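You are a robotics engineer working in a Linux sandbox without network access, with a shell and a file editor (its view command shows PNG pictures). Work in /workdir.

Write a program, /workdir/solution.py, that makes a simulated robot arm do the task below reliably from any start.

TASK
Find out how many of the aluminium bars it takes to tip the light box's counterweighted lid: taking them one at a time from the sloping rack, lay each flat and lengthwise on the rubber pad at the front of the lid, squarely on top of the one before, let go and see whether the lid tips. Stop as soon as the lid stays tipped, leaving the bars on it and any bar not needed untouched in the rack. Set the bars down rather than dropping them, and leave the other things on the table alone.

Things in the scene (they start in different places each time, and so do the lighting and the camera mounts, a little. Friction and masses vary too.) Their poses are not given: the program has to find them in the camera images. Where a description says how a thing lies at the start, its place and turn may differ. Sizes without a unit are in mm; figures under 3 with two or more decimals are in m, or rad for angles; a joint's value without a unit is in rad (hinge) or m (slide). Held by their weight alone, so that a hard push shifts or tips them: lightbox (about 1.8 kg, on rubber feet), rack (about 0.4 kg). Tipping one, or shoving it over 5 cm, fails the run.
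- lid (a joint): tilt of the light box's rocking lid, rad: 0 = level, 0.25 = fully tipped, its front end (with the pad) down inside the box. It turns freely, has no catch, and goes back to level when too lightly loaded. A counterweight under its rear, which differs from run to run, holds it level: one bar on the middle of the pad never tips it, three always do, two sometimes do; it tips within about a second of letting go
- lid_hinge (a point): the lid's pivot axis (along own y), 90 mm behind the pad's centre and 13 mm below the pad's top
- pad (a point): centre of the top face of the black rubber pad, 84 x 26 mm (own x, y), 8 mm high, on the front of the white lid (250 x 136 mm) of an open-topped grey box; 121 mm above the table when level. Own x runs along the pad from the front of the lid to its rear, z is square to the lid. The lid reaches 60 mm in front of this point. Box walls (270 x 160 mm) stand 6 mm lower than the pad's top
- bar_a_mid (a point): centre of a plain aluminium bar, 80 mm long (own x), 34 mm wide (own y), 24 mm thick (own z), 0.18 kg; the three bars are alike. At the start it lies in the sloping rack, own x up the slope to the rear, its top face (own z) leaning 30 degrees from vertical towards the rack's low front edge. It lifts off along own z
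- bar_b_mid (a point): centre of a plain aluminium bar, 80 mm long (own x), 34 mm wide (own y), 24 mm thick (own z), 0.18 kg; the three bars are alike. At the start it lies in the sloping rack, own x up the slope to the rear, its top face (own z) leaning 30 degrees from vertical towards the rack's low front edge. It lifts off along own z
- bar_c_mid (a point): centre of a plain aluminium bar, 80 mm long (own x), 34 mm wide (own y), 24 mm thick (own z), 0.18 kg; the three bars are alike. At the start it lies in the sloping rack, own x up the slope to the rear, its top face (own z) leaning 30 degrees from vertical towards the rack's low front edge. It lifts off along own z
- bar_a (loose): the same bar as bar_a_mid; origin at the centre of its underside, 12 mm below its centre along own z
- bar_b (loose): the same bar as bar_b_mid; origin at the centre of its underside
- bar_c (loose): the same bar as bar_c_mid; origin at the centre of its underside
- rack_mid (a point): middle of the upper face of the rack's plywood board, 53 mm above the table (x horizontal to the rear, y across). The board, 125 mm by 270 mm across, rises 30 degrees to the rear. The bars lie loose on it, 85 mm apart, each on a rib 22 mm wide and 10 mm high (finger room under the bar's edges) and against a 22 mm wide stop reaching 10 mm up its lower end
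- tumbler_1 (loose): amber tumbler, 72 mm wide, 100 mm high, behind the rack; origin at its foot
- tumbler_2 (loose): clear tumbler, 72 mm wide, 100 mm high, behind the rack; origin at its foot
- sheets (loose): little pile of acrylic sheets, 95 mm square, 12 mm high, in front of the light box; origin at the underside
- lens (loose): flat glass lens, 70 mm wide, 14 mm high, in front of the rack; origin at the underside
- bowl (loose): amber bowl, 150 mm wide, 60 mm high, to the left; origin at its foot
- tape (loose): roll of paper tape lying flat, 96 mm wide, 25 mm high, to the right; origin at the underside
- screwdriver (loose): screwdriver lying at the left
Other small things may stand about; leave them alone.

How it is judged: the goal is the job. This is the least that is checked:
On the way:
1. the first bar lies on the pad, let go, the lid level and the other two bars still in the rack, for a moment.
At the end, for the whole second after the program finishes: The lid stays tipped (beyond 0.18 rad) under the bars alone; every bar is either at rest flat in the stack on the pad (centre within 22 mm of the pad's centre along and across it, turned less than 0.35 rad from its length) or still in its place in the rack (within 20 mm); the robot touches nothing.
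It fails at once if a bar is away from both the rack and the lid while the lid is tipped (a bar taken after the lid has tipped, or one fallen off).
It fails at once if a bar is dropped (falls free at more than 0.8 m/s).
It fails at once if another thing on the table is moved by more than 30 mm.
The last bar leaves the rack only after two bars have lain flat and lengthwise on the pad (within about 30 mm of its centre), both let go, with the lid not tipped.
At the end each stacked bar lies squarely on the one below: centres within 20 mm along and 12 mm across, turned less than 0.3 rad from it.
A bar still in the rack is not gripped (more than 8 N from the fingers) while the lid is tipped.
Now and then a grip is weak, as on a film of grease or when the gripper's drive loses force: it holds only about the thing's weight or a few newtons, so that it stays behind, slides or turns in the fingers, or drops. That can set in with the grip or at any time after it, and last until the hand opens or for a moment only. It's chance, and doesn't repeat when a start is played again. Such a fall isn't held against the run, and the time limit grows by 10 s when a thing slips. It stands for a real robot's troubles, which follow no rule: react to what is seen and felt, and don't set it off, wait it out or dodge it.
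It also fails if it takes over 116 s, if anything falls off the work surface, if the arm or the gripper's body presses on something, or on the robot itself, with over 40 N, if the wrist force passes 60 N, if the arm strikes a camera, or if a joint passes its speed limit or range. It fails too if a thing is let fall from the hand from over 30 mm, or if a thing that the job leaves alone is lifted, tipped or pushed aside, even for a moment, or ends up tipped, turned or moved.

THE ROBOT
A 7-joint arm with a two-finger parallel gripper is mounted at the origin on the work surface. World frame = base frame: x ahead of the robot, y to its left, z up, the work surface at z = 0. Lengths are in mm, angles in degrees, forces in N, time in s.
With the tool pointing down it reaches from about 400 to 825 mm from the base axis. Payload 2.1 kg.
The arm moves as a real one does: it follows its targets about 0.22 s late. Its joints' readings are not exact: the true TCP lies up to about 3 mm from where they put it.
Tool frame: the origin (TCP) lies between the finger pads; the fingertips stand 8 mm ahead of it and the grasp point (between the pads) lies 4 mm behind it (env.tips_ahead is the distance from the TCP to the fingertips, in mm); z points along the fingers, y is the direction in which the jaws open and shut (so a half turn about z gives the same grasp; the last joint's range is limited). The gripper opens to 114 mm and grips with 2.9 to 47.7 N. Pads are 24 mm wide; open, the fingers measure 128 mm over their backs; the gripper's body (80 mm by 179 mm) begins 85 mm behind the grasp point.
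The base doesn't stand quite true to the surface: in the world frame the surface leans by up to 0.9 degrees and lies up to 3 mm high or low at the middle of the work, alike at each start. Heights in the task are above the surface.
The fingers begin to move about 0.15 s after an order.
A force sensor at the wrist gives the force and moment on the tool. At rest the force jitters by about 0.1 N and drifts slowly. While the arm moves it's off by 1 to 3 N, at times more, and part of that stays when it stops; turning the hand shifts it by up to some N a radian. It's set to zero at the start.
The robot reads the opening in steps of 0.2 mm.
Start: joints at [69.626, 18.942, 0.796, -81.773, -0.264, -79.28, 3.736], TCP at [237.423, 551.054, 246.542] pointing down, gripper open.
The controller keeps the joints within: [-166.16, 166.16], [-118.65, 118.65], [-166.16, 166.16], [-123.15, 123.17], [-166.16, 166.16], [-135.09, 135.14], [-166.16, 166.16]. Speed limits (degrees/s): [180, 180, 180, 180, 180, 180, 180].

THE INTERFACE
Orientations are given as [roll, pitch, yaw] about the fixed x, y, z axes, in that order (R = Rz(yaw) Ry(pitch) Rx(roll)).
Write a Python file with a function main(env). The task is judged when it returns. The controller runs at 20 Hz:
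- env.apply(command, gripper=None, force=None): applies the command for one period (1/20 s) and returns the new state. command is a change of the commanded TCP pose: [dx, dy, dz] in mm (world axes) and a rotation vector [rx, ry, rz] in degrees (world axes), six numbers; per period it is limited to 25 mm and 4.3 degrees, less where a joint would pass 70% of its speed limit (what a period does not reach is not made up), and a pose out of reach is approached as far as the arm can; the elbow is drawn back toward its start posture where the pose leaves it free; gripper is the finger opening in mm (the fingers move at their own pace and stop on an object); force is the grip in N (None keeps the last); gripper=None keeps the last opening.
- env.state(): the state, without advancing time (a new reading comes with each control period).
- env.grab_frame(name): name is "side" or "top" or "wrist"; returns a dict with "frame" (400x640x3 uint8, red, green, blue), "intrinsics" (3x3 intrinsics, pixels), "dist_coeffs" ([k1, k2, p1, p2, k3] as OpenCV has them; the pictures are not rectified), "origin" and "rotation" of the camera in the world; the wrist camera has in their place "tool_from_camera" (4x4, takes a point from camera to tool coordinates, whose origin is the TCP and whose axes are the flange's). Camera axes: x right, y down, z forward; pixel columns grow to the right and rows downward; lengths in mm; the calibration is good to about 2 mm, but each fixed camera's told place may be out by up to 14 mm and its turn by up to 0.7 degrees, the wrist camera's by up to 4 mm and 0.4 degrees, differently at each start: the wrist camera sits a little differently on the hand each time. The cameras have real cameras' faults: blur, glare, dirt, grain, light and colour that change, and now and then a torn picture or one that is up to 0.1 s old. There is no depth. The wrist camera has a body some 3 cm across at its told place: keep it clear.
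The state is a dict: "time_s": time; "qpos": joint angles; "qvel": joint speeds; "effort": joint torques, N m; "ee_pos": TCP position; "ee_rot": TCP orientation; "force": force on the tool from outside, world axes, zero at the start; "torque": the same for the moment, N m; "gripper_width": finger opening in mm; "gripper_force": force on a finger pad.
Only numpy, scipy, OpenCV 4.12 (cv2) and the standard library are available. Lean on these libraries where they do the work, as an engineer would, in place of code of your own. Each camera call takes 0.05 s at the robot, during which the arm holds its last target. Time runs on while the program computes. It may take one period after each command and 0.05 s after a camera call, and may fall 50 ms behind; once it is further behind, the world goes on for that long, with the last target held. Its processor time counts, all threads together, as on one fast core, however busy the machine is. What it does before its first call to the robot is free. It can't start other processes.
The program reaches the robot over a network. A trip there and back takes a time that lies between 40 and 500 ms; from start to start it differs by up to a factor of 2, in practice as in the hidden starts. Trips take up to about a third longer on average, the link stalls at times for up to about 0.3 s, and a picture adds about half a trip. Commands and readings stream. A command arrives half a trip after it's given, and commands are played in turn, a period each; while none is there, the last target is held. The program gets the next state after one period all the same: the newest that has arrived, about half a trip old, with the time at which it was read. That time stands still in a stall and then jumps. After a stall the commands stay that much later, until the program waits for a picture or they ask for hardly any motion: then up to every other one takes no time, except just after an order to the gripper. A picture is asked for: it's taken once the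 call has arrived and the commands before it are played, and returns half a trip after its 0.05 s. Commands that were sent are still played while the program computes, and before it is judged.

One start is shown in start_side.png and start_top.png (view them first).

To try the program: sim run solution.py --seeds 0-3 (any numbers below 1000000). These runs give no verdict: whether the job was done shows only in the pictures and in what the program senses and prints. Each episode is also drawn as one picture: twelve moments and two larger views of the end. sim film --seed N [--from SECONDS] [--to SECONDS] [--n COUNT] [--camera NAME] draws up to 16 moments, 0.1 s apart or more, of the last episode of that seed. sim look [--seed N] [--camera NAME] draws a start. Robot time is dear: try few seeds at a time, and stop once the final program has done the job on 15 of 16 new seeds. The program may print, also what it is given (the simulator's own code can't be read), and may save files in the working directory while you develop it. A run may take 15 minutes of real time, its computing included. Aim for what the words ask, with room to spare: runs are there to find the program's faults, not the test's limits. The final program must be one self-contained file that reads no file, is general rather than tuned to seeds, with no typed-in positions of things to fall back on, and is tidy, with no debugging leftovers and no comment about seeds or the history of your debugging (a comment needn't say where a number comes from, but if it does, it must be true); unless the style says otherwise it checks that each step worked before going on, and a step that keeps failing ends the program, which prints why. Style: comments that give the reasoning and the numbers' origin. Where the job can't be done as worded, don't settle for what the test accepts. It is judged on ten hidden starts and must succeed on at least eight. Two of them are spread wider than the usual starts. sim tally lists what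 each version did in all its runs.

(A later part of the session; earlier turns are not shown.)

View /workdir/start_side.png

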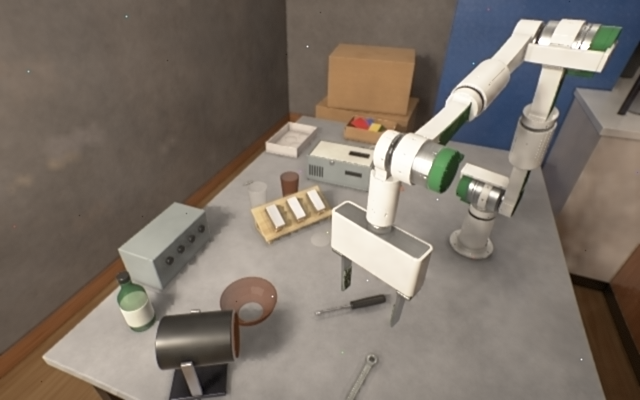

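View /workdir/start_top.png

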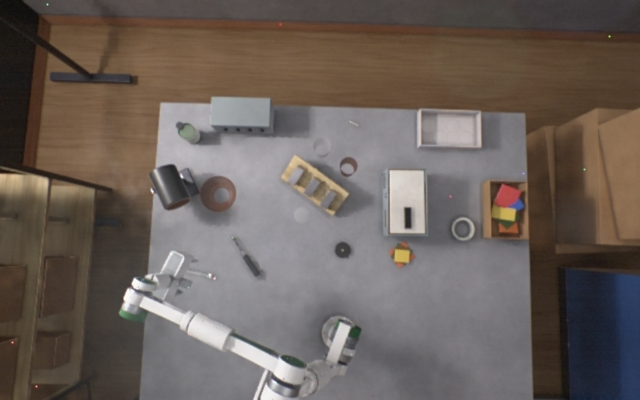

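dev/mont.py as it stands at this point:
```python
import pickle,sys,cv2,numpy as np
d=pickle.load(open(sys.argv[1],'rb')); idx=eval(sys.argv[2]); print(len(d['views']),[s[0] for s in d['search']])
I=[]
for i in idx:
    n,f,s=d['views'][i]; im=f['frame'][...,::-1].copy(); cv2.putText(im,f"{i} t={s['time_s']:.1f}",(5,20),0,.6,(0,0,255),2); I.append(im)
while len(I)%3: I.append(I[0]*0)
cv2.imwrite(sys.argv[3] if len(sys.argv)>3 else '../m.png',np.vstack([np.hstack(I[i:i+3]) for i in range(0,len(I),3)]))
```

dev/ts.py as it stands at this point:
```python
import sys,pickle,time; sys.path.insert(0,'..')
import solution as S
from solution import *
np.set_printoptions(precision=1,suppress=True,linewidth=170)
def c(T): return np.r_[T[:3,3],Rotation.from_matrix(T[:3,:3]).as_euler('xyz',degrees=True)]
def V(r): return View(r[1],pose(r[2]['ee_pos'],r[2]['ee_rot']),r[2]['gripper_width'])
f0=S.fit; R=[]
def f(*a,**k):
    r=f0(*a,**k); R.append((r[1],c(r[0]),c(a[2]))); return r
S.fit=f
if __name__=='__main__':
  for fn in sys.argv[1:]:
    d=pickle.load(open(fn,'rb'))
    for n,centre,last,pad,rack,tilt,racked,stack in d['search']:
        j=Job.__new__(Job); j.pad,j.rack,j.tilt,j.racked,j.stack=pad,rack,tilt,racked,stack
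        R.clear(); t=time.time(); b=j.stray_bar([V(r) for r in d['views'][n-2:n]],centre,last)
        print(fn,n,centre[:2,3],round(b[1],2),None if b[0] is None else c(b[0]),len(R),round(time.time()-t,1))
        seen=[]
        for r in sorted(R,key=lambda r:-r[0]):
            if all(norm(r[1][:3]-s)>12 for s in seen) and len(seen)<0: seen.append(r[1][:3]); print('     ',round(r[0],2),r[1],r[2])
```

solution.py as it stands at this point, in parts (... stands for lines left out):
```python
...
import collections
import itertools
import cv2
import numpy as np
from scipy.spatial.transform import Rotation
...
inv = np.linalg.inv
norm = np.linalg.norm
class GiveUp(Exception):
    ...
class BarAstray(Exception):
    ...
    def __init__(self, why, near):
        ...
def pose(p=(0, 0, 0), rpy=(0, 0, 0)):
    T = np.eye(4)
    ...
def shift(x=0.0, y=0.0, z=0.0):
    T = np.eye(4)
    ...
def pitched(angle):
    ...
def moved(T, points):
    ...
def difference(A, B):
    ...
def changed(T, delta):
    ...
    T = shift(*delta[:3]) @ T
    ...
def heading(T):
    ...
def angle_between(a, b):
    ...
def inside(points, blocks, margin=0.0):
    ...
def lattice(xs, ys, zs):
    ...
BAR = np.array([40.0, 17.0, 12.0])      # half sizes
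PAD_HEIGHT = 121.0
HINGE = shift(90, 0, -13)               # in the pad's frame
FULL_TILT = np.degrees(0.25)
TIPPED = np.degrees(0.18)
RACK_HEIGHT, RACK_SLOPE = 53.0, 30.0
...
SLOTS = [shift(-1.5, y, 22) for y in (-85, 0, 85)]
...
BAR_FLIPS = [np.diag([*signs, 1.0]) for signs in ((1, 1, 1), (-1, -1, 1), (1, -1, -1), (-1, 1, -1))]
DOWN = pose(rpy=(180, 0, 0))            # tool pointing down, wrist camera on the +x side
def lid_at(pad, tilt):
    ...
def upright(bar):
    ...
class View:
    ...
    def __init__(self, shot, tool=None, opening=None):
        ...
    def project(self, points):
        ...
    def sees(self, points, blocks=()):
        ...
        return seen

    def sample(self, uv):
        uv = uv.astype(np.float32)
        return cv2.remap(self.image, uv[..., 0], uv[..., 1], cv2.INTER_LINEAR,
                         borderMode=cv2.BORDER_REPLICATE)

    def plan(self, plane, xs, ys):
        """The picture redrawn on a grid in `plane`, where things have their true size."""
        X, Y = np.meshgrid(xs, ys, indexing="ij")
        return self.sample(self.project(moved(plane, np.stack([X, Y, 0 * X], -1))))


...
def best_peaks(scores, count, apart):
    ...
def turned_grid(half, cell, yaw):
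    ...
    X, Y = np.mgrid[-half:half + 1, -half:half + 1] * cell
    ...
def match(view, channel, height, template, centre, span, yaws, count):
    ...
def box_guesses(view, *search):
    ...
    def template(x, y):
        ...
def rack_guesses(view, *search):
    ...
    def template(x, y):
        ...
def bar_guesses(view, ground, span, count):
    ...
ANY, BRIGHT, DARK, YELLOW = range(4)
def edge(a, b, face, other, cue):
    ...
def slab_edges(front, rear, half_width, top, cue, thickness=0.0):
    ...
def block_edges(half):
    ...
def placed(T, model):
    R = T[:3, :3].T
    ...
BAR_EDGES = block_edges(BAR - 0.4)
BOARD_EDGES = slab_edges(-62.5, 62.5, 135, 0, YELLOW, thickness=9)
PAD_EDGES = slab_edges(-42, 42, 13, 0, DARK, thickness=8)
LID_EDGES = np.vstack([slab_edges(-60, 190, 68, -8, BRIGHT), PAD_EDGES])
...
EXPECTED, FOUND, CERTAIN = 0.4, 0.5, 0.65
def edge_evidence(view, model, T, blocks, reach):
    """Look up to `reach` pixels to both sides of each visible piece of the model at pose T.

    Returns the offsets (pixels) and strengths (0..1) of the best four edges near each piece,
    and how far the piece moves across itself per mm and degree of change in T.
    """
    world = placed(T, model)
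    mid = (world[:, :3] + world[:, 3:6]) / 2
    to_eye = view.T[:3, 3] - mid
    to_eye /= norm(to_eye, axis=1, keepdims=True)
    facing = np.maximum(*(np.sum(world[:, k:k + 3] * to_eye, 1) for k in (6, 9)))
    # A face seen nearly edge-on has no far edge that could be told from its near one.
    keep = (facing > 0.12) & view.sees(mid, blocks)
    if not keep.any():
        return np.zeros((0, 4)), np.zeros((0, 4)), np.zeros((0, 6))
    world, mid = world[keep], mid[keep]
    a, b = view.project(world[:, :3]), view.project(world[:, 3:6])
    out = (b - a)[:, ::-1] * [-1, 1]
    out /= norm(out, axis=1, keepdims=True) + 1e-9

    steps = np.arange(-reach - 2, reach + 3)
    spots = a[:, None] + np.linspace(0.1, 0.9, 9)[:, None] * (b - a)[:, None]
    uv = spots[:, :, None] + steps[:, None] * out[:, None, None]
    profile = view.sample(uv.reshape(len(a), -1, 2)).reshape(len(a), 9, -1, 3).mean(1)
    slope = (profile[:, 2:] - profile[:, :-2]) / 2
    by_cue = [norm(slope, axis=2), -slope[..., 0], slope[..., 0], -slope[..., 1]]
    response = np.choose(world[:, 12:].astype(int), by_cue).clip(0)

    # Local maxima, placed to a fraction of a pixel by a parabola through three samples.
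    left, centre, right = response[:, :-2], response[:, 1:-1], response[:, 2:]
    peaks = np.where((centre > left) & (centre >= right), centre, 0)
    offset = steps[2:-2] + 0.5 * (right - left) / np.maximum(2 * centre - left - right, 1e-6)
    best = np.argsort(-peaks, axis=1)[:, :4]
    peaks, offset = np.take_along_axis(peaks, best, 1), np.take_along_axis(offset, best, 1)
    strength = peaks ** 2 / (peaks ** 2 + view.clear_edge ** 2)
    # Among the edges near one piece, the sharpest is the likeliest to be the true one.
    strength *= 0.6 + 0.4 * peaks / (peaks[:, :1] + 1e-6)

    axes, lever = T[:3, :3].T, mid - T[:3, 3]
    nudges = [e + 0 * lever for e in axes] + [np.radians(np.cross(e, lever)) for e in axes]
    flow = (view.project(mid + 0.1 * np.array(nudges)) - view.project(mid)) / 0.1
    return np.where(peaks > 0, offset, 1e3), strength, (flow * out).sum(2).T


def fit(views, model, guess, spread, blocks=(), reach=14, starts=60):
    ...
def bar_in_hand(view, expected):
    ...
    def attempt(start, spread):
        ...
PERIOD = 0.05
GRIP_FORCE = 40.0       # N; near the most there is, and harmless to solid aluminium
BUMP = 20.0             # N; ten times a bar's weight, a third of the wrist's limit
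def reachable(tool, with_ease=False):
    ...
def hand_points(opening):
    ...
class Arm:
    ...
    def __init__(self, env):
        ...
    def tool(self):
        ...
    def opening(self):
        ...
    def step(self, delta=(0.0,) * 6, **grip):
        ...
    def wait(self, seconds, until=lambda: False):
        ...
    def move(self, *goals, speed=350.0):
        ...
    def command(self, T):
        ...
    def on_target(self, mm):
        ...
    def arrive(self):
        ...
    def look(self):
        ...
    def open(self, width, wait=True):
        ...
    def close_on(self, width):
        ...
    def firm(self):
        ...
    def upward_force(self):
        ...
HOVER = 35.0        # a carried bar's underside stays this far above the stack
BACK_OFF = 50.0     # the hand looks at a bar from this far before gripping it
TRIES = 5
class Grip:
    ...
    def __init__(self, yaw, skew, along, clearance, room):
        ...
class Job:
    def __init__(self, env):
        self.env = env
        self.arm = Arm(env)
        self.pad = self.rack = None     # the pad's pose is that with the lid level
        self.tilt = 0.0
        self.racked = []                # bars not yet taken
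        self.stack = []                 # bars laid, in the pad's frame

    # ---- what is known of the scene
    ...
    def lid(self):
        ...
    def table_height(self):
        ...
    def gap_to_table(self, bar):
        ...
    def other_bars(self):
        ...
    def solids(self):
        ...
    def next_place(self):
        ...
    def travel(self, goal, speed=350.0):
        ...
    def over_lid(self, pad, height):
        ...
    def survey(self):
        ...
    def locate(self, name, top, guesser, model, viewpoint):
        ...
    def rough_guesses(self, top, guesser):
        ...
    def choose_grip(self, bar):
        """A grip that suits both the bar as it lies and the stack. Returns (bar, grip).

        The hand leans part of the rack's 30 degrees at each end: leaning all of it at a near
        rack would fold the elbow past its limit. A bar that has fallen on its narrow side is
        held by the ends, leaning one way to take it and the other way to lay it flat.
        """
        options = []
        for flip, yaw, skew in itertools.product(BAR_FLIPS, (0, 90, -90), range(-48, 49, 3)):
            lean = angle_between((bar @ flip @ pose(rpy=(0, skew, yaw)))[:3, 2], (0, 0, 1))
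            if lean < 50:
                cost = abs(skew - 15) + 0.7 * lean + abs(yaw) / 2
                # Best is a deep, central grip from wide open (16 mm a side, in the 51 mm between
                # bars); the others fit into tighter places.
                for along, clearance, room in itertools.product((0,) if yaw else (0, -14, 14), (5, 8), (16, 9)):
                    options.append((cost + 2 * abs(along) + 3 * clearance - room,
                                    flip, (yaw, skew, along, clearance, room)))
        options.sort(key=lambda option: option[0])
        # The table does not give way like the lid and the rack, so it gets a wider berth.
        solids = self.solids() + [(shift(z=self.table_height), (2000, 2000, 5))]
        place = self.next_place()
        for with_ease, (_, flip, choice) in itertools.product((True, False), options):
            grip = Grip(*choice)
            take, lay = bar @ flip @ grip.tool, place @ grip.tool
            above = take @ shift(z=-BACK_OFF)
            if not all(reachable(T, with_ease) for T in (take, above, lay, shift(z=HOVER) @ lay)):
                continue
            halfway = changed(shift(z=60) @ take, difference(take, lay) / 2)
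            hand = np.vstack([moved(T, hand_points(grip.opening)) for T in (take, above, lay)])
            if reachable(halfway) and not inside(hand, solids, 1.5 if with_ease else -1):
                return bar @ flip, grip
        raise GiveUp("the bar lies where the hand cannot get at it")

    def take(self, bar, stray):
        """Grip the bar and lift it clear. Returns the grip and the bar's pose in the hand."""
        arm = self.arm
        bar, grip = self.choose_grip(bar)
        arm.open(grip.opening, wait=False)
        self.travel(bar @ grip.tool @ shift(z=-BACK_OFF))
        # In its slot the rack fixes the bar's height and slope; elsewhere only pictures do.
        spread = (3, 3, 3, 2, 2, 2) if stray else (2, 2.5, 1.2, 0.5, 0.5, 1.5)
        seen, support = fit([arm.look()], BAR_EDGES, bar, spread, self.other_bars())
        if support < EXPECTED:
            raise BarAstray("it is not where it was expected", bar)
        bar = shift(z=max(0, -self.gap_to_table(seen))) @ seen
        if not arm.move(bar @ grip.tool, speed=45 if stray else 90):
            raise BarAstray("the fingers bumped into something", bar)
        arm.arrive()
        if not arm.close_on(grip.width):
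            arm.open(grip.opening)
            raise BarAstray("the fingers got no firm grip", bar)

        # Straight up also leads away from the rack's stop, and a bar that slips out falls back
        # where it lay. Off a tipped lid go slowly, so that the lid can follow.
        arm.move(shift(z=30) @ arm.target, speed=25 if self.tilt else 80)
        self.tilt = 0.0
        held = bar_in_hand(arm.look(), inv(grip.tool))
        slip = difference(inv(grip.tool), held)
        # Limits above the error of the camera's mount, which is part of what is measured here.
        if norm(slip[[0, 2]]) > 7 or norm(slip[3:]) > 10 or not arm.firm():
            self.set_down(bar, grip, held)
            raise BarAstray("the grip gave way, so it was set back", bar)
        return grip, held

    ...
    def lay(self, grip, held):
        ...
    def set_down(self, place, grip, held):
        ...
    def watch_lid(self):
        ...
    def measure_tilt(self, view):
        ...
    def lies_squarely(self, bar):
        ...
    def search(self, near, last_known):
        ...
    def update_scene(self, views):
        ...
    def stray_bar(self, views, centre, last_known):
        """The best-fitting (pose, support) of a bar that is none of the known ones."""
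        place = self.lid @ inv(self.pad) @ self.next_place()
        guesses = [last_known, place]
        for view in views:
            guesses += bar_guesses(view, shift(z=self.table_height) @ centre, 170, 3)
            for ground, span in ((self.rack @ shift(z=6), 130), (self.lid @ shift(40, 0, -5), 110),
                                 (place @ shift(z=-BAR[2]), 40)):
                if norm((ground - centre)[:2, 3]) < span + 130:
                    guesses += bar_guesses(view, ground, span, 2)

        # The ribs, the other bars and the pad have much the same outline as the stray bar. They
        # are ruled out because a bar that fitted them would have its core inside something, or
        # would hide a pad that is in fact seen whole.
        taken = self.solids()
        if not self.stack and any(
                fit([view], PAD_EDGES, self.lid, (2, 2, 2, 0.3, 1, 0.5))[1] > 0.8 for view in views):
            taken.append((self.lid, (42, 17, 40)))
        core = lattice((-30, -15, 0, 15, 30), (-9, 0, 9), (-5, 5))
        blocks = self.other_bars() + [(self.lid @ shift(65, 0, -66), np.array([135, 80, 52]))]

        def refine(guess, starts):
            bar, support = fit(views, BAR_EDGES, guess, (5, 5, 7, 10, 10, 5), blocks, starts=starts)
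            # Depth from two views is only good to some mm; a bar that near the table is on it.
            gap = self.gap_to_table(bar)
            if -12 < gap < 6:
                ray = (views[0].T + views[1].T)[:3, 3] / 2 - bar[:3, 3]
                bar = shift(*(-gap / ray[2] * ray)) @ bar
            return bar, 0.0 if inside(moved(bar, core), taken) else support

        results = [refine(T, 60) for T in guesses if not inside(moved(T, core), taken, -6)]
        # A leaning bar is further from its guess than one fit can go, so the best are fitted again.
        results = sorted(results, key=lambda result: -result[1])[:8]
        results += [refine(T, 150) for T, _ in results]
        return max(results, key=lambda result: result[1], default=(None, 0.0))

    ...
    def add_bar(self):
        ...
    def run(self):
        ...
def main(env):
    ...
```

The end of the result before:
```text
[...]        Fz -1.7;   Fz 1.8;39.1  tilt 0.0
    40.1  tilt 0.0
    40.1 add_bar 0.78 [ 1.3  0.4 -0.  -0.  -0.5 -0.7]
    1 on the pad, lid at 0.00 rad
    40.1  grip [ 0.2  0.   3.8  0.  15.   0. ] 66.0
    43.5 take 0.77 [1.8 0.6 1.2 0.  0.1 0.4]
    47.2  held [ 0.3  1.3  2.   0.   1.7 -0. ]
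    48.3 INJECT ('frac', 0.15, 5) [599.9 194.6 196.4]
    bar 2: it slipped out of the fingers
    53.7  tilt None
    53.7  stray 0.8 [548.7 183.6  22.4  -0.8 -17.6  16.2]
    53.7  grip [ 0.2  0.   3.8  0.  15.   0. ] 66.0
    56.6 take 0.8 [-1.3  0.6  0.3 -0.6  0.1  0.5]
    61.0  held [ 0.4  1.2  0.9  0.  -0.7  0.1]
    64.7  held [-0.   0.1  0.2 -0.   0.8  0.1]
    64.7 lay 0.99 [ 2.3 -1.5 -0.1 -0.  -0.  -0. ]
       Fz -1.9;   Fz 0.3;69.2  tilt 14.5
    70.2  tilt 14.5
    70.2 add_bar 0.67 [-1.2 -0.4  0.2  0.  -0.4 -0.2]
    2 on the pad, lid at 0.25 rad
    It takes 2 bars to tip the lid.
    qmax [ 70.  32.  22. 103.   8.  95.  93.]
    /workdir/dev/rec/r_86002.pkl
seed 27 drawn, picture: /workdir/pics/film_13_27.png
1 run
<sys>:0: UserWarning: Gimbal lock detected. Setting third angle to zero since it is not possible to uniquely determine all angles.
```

```bash
cd /workdir/dev; python3 mont.py rec/r_853627.pkl "range(13,22)"; python3 mont.py rec/r_86002.pkl "[5,6,7,8,9,11,14,16,20]" ../m2.png
```

View /workdir/m.png

View /workdir/m2.png

```text
24 [7, 17, 19]
21 [7, 16]
```

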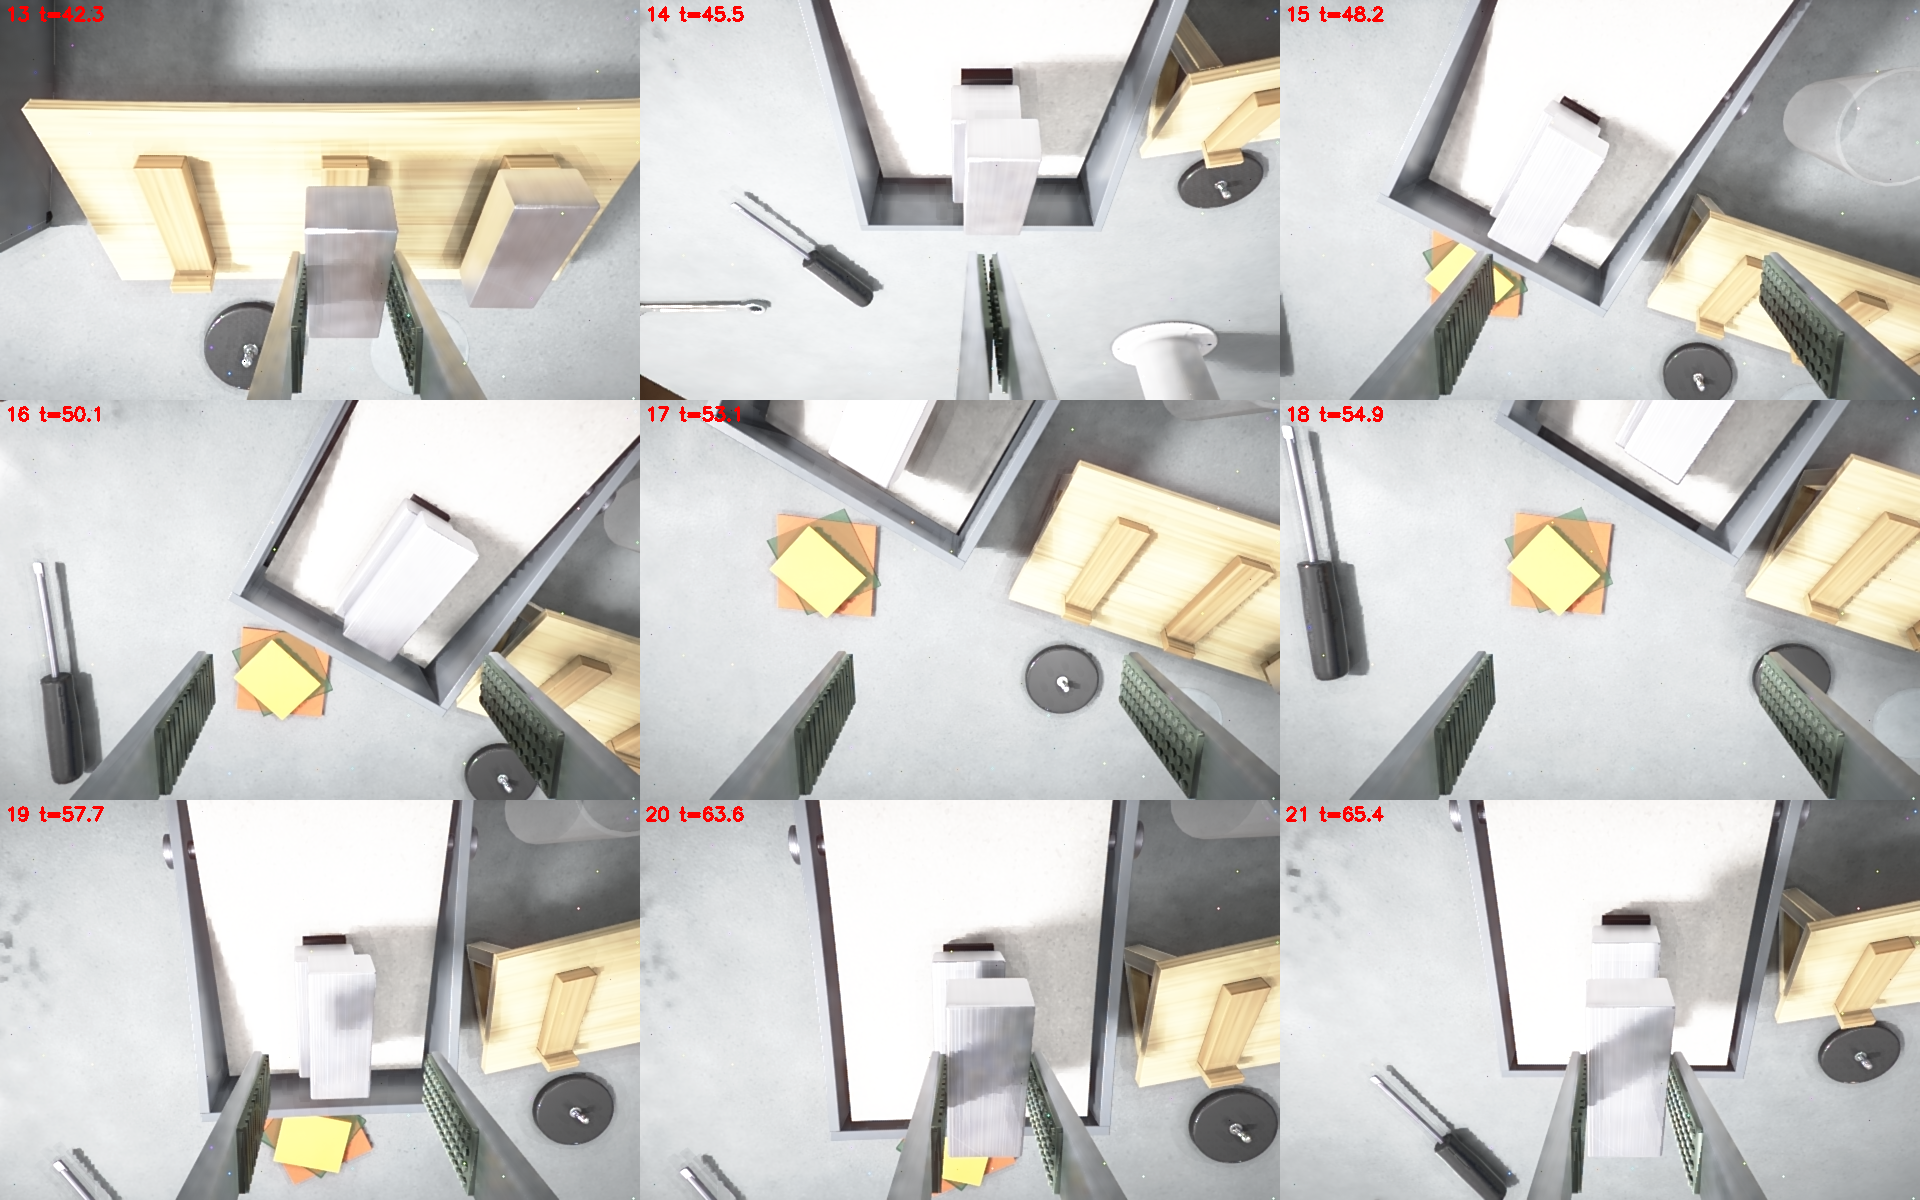

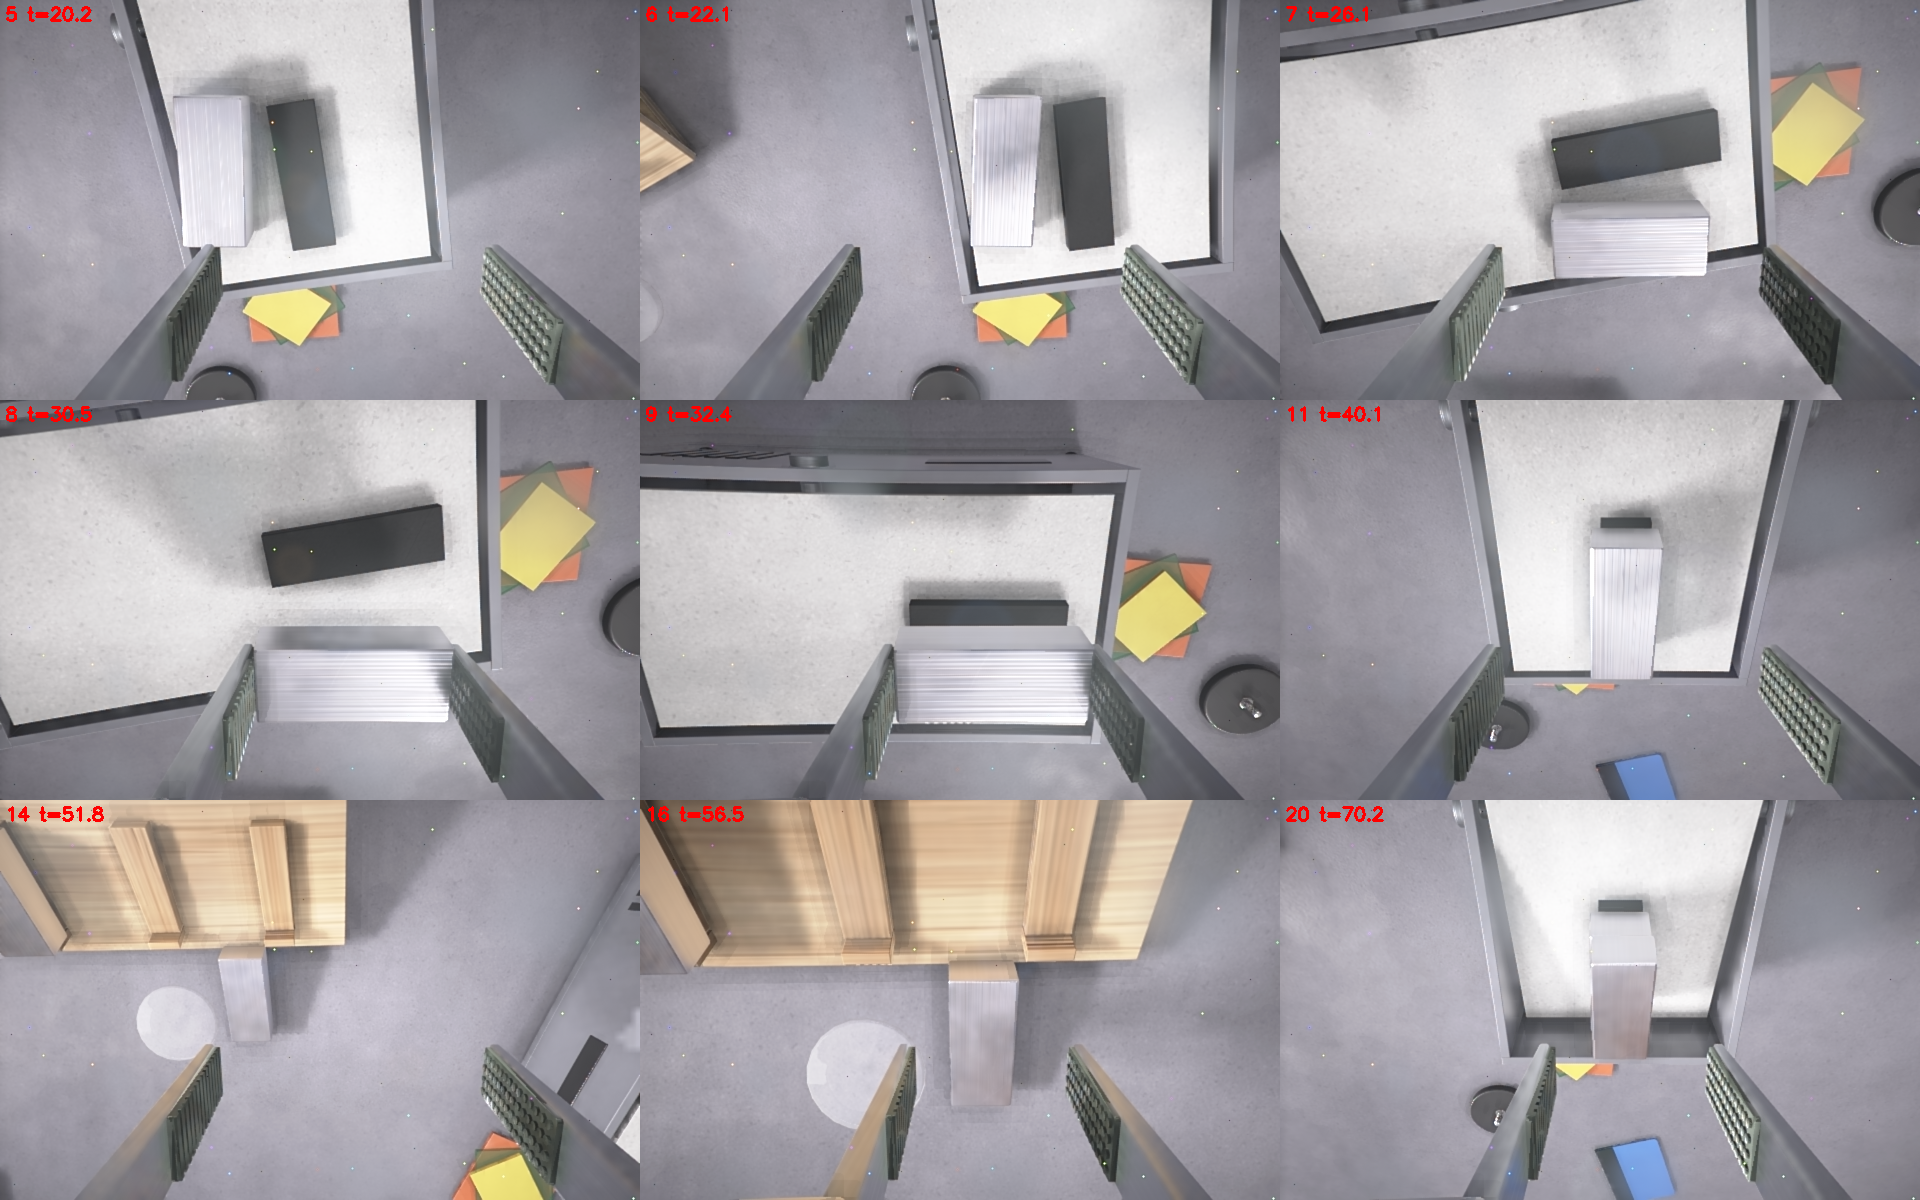

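```bash
cd /workdir; cat > dev/tm.py <<'E'
from ts import *
import glob
fit=f0; S.fit=f0
pres=[];absn=[];hand=[]
for fn in sorted(glob.glob('rec/*.pkl')):
    d=pickle.load(open(fn,'rb')); W=d['views']
    # inspection views: second of two pictures taken from the same pose
    pad=None;k=0
    for i in range(2,len(W)):
        if W[i][0]=='wrist' and W[i-1][0]=='wrist' and norm(W[i][2]['ee_pos']-W[i-1][2]['ee_pos'])<3 and W[i][2]['gripper_width']>45:
            v=V(W[i]); k+=1
            P=v.tool@inv(DOWN)@pitched(-15)@shift(z=-(12*(2*k-1)+55))
            if abs(P[2,3]-121)>10: k-=1; continue
            j=Job.__new__(Job); j.pad=P; j.stack=[shift(z=12+24*m) for m in range(k-1)]; t=j.measure_tilt(v); L=lid_at(P,t)
            sp=(4,3,1.5,.3,.5,3)
            a=fit([v],BAR_EDGES,L@shift(z=24*k-12),sp)[1]; b=fit([v],BAR_EDGES,L@shift(z=24*k+12),sp)[1]
            print(fn[4:],k,round(t,1),'present',round(a,2),'absent',round(b,2),'mean',int(v.image[...,0].mean()))
E
cd dev; python3 tm.py > /tmp/a; cd ..; python3 - <<'E'
s=open('solution.py').read()
def R(a,b):
    global s
    assert s.count(a)==1,(s.count(a),a); s=s.replace(a,b)
R('''    strength = peaks ** 2 / (peaks ** 2 + view.clear_edge ** 2)
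''','''    # Contrast is squeezed near white, where an overexposed bar lies on the lid.
    level = np.take_along_axis(profile[:, 2:-2, 0], best, 1)
    clear = np.minimum(view.clear_edge, 1.2 + 0.04 * (255 - level))
    strength = peaks ** 2 / (peaks ** 2 + clear ** 2)
''')
R('''    def plan(self''','''    def shows_grey(self, points):
        """Whether the points look about as colourless as the picture as a whole."""
        colour = self.sample(self.project(points)[None])[0].mean(0)
        return norm(colour[1:] - np.median(self.image[::8, ::8, 1:], (0, 1))) < 0.3 * colour[0]

    def plan(self''')
R('''            return bar, 0.0 if inside(moved(bar, core), taken) else support
''','''            points = moved(bar, core)
            plausible = not inside(points, taken) and all(view.shows_grey(points) for view in views)
            return bar, support if plausible else 0.0
''')
R('''would hide a pad that is in fact seen whole.
''','''would hide a pad that is in fact seen whole. The acrylic sheets are ruled out by colour.
''')
R('''                for along, clearance, room in itertools.product((0,) if yaw else (0, -14, 14), (5, 8), (16, 9)):
''','''                for along, clearance, room in itertools.product((0,) if yaw else (0, -14, 14), (5, 8), rooms):
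''')
R('''        options = []
''','''        # Down on the table there may be small things close by, so the fingers open no more than needed.
        rooms = (9,) if self.gap_to_table(bar) < 10 else (16, 9)
        options = []
''')
R('''        self.stack = []                 # bars laid, in the pad's frame
''','''        self.stack = []                 # bars laid, in the pad's frame
        self.jaws_y = 0.0               # where the camera sees the jaws' middle: its mount's error
''')
R('''        self.travel(bar @ grip.tool @ shift(z=-BACK_OFF))
''','''        tool = grip.tool @ shift(y=-self.jaws_y)
        self.travel(bar @ tool @ shift(z=-BACK_OFF))
''')
R("if not arm.move(bar @ grip.tool, speed","if not arm.move(bar @ tool, speed")
R('''        held = bar_in_hand(arm.look(), inv(grip.tool))
        slip = difference(inv(grip.tool), held)
''','''        held = bar_in_hand(arm.look(), inv(tool))
        slip = difference(inv(tool), held)
        self.jaws_y = np.clip(held[1, 3], -5, 5)
''')
open('solution.py','w').write(s)
E
cd dev; python3 tm.py > /tmp/b; paste /tmp/a /tmp/b | awk '{print $1,$2,$3,$5,$7,"->",$14,$16,$18}'; sed -i 's/len(seen)<0/len(seen)<2/' ts.py; python3 ts.py rec/*.pkl
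```

```text
r_100667.pkl 1 0.0 0.77 0.34 -> 0.78 0.34 154
r_100667.pkl 2 14.5 0.87 0.34 -> 0.87 0.35 162
r_376236.pkl 1 0.0 0.8 0.42 -> 0.8 0.42 149
r_376236.pkl 2 0.0 0.78 0.33 -> 0.79 0.33 147
r_376236.pkl 3 14.4 0.8 0.32 -> 0.8 0.32 159
r_701844.pkl 1 0.0 0.83 0.37 -> 0.83 0.37 140
r_701844.pkl 2 0.0 0.78 0.37 -> 0.78 0.38 138
r_701844.pkl 3 14.2 0.73 0.31 -> 0.73 0.31 154
r_771175.pkl 1 0.0 0.6 0.36 -> 0.61 0.36 150
r_771175.pkl 2 14.3 0.77 0.34 -> 0.78 0.34 157
r_853627.pkl 1 0.0 0.67 0.45 -> 0.78 0.47 193
r_853627.pkl 2 14.6 0.63 0.28 -> 0.75 0.33 205
r_86002.pkl 1 0.0 0.78 0.35 -> 0.79 0.35 155
r_86002.pkl 2 14.5 0.68 0.32 -> 0.71 0.33 167
rec/r_376236.pkl 7 [468.8  47.6] 0.84 [ 418.6  104.1   34.8   -3.1   29.1 -171. ] 26 1.0
      0.84 [ 418.3  104.2   34.    -3.1   29.1 -171. ] [ 422.   105.7   40.3  -10.2   28.  -174.9]
      0.54 [ 434.3  106.8   42.6   -1.9   24.7 -170.2] [ 440.1  107.7   45.7   -3.8   31.6 -172. ]
rec/r_376236.pkl 10 [415.8 101.3] 0.69 [ 413.2  105.9   33.8   -1.5   27.9 -169.2] 23 0.8
      0.69 [ 412.4  105.7   30.4   -1.5   27.9 -169.2] [ 413.2  105.9   33.8   -1.4   27.9 -169.2]
      0.43 [ 419.   110.8   53.1   77.    27.4 -169.1] [ 417.2  106.3   39.9   67.2   26.  -170. ]
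rec/r_376236.pkl 19 [ 509.9 -298.4] 0.86 [ 502.9 -151.4   15.4   -0.3    0.1   -2. ] 35 1.2
      0.86 [ 502.5 -150.4   13.3   -0.3    0.1   -2. ] [ 503.  -151.4   15.4   -0.3   -0.1   -2.2]
      0.6 [ 516.8 -333.7  143.8    0.2   -0.8   -3.9] [ 515.7 -331.8  159.6    0.2    0.5   -4.4]
rec/r_853627.pkl 7 [440.   18.7] 0.77 [441.7  17.3  77.3   2.2 -30.6   0.3] 29 1.1
      0.77 [441.7  17.3  77.3   2.2 -30.6   0.3] [442.   16.9  76.4  -0.3 -29.6   0.6]
      0.59 [485.2 130.2 131.9  -1.8   0.5 -11. ] [488.1 124.6 134.1   0.2   0.5 -10.8]
rec/r_853627.pkl 17 [513.4 179.9] 0.69 [502.1 179.1 136.9   1.1 -13.6 -11.9] 43 1.5
      0.69 [502.1 179.1 136.9   1.1 -13.6 -11.9] [502.2 179.3 137.    2.  -13.7 -12. ]
      0.6 [440.  235.7  23.6  90.1   0.3  79. ] [439.8 235.6  22.8  89.4   0.5  79.1]
rec/r_853627.pkl 19 [419.  146.8] 0.8 [501.9 179.  144.5  -2.4 -18.  -11.7] 41 1.4
      0.8 [501.9 179.  144.5  -2.4 -18.  -11.7] [502.4 179.3 144.9  -0.8 -17.3 -11.8]
      0.68 [488.3 138.3 105.8   5.5 -16.7 -10.4] [488.3 138.3 105.9   5.5 -16.5 -10.4]
rec/r_86002.pkl 7 [ 559.1 -133.8] 0.8 [ 568.4 -105.9  121.2    1.7   -2.7  165.2] 28 1.0
      0.95 [ 552.1 -150.7  120.3    0.1    0.2   -4.7] [ 551.5 -150.6  121.2    0.1    0.3   -4.7]
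      0.8 [ 568.4 -105.9  121.2    1.7   -2.7  165.2] [ 568.4 -105.9  121.2    1.7   -2.5  165.2]
rec/r_86002.pkl 16 [597.1 162.4] 0.82 [548.4 183.6  22.6  -0.7 -18.   16.2] 28 1.0
      0.82 [548.6 183.6  23.2  -0.7 -18.   16.2] [555.7 185.4  23.    0.1 -30.1  16.9]
      0.61 [565.  188.4  28.8  -1.  -20.5  16.4] [564.  187.9  28.    0.1 -30.1  16.9]
rec/r_929050.pkl 7 [562.6 135.3] 0.71 [581.1  46.9  16.2   0.4  -0.2 129.8] 32 1.0
      0.71 [579.8  44.2   8.1   0.4  -0.2 129.8] [575.6  43.8  20.5  -9.5  -2.9 128.6]
      0.6 [530.8 318.9 125.    0.3   0.3 -12.9] [533.8 319.9 125.4   0.3   0.4 -12.8]
rec/r_929050.pkl 10 [543.7 304.4] 0.41 [519.3 294.5 143.6  -1.6   4.9 -14.3] 32 1.1
      0.97 [530.2 318.4 126.    0.3   0.4 -12.9] [533.8 319.9 125.4   0.3   0.4 -12.8]
      0.45 [528.5 373.7 122.9  -0.8   0.1 -12.9] [535.2 370.9 132.7   0.3   0.4 -12.8]
rec/r_929050.pkl 12 [465.2 260.5] 0.51 [526.4 351.1 132.3   2.5  -1.  167.1] 29 1.1
      0.83 [530.3 317.6 127.7   0.3   0.6 -12.9] [533.8 319.9 125.4   0.3   0.4 -12.8]
      0.51 [526.4 351.1 132.3   2.5  -1.  167.1] [528.9 349.  141.6  10.5  -0.6 167.1]
rec/r_929050.pkl 15 [535.8 310.6] 0.44 [511.7 291.5 131.   -1.2   0.9 -12.7] 32 1.1
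      0.97 [530.3 318.6 126.2   0.3   0.4 -12.8] [533.8 319.9 125.4   0.3   0.4 -12.8]
      0.46 [527.4 374.7 121.9  -0.5   0.1 -12.8] [533.3 371.3 132.7   0.3   0.4 -12.8]
rec/r_929050.pkl 17 [457.9 265.5] 0.49 [518.5 352.2 134.2   7.   -1.9 167.3] 30 1.2
      0.87 [530.3 317.1 126.5   0.3   0.7 -13. ] [533.8 319.9 125.4   0.3   0.4 -12.8]
      0.49 [518.5 352.2 134.2   7.   -1.9 167.3] [521.  353.6 137.7  -0.3  -0.4 161.2]
rec/r_929050.pkl 20 [524.  325.9] 0.43 [519.3 291.8 135.3  -5.3   2.9 -13.3] 27 1.1
      0.89 [529.9 319.7 126.    0.3   0.2 -12.7] [533.8 319.9 125.4   0.3   0.4 -12.8]
      0.43 [519.3 291.8 135.3  -5.3   2.9 -13.3] [520.1 292.1 136.5  -4.9   0.6 -12.7]
rec/r_929050.pkl 22 [447.6 278.4] 0.5 [487.3 243.  127.8 -10.    1.3 -13.1] 32 1.2
      0.94 [530.1 317.7 126.5   0.3   0.6 -12.9] [533.8 319.9 125.4   0.3   0.4 -12.8]
      0.5 [487.3 243.  127.8 -10.    1.3 -13.1] [481.  241.3 124.1   3.5   0.8 -12.8]
rec/r_929050.pkl 25 [521.9 326.6] 0.46 [510.5 292.  133.5  -4.8   3.8 -13.6] 26 0.9
      0.9 [530.3 318.2 126.2   0.3   0.2 -12.8] [533.8 319.9 125.4   0.3   0.4 -12.8]
      0.46 [510.5 292.  133.5  -4.8   3.8 -13.6] [517.  288.9 131.    1.7   3.  -13.6]
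```

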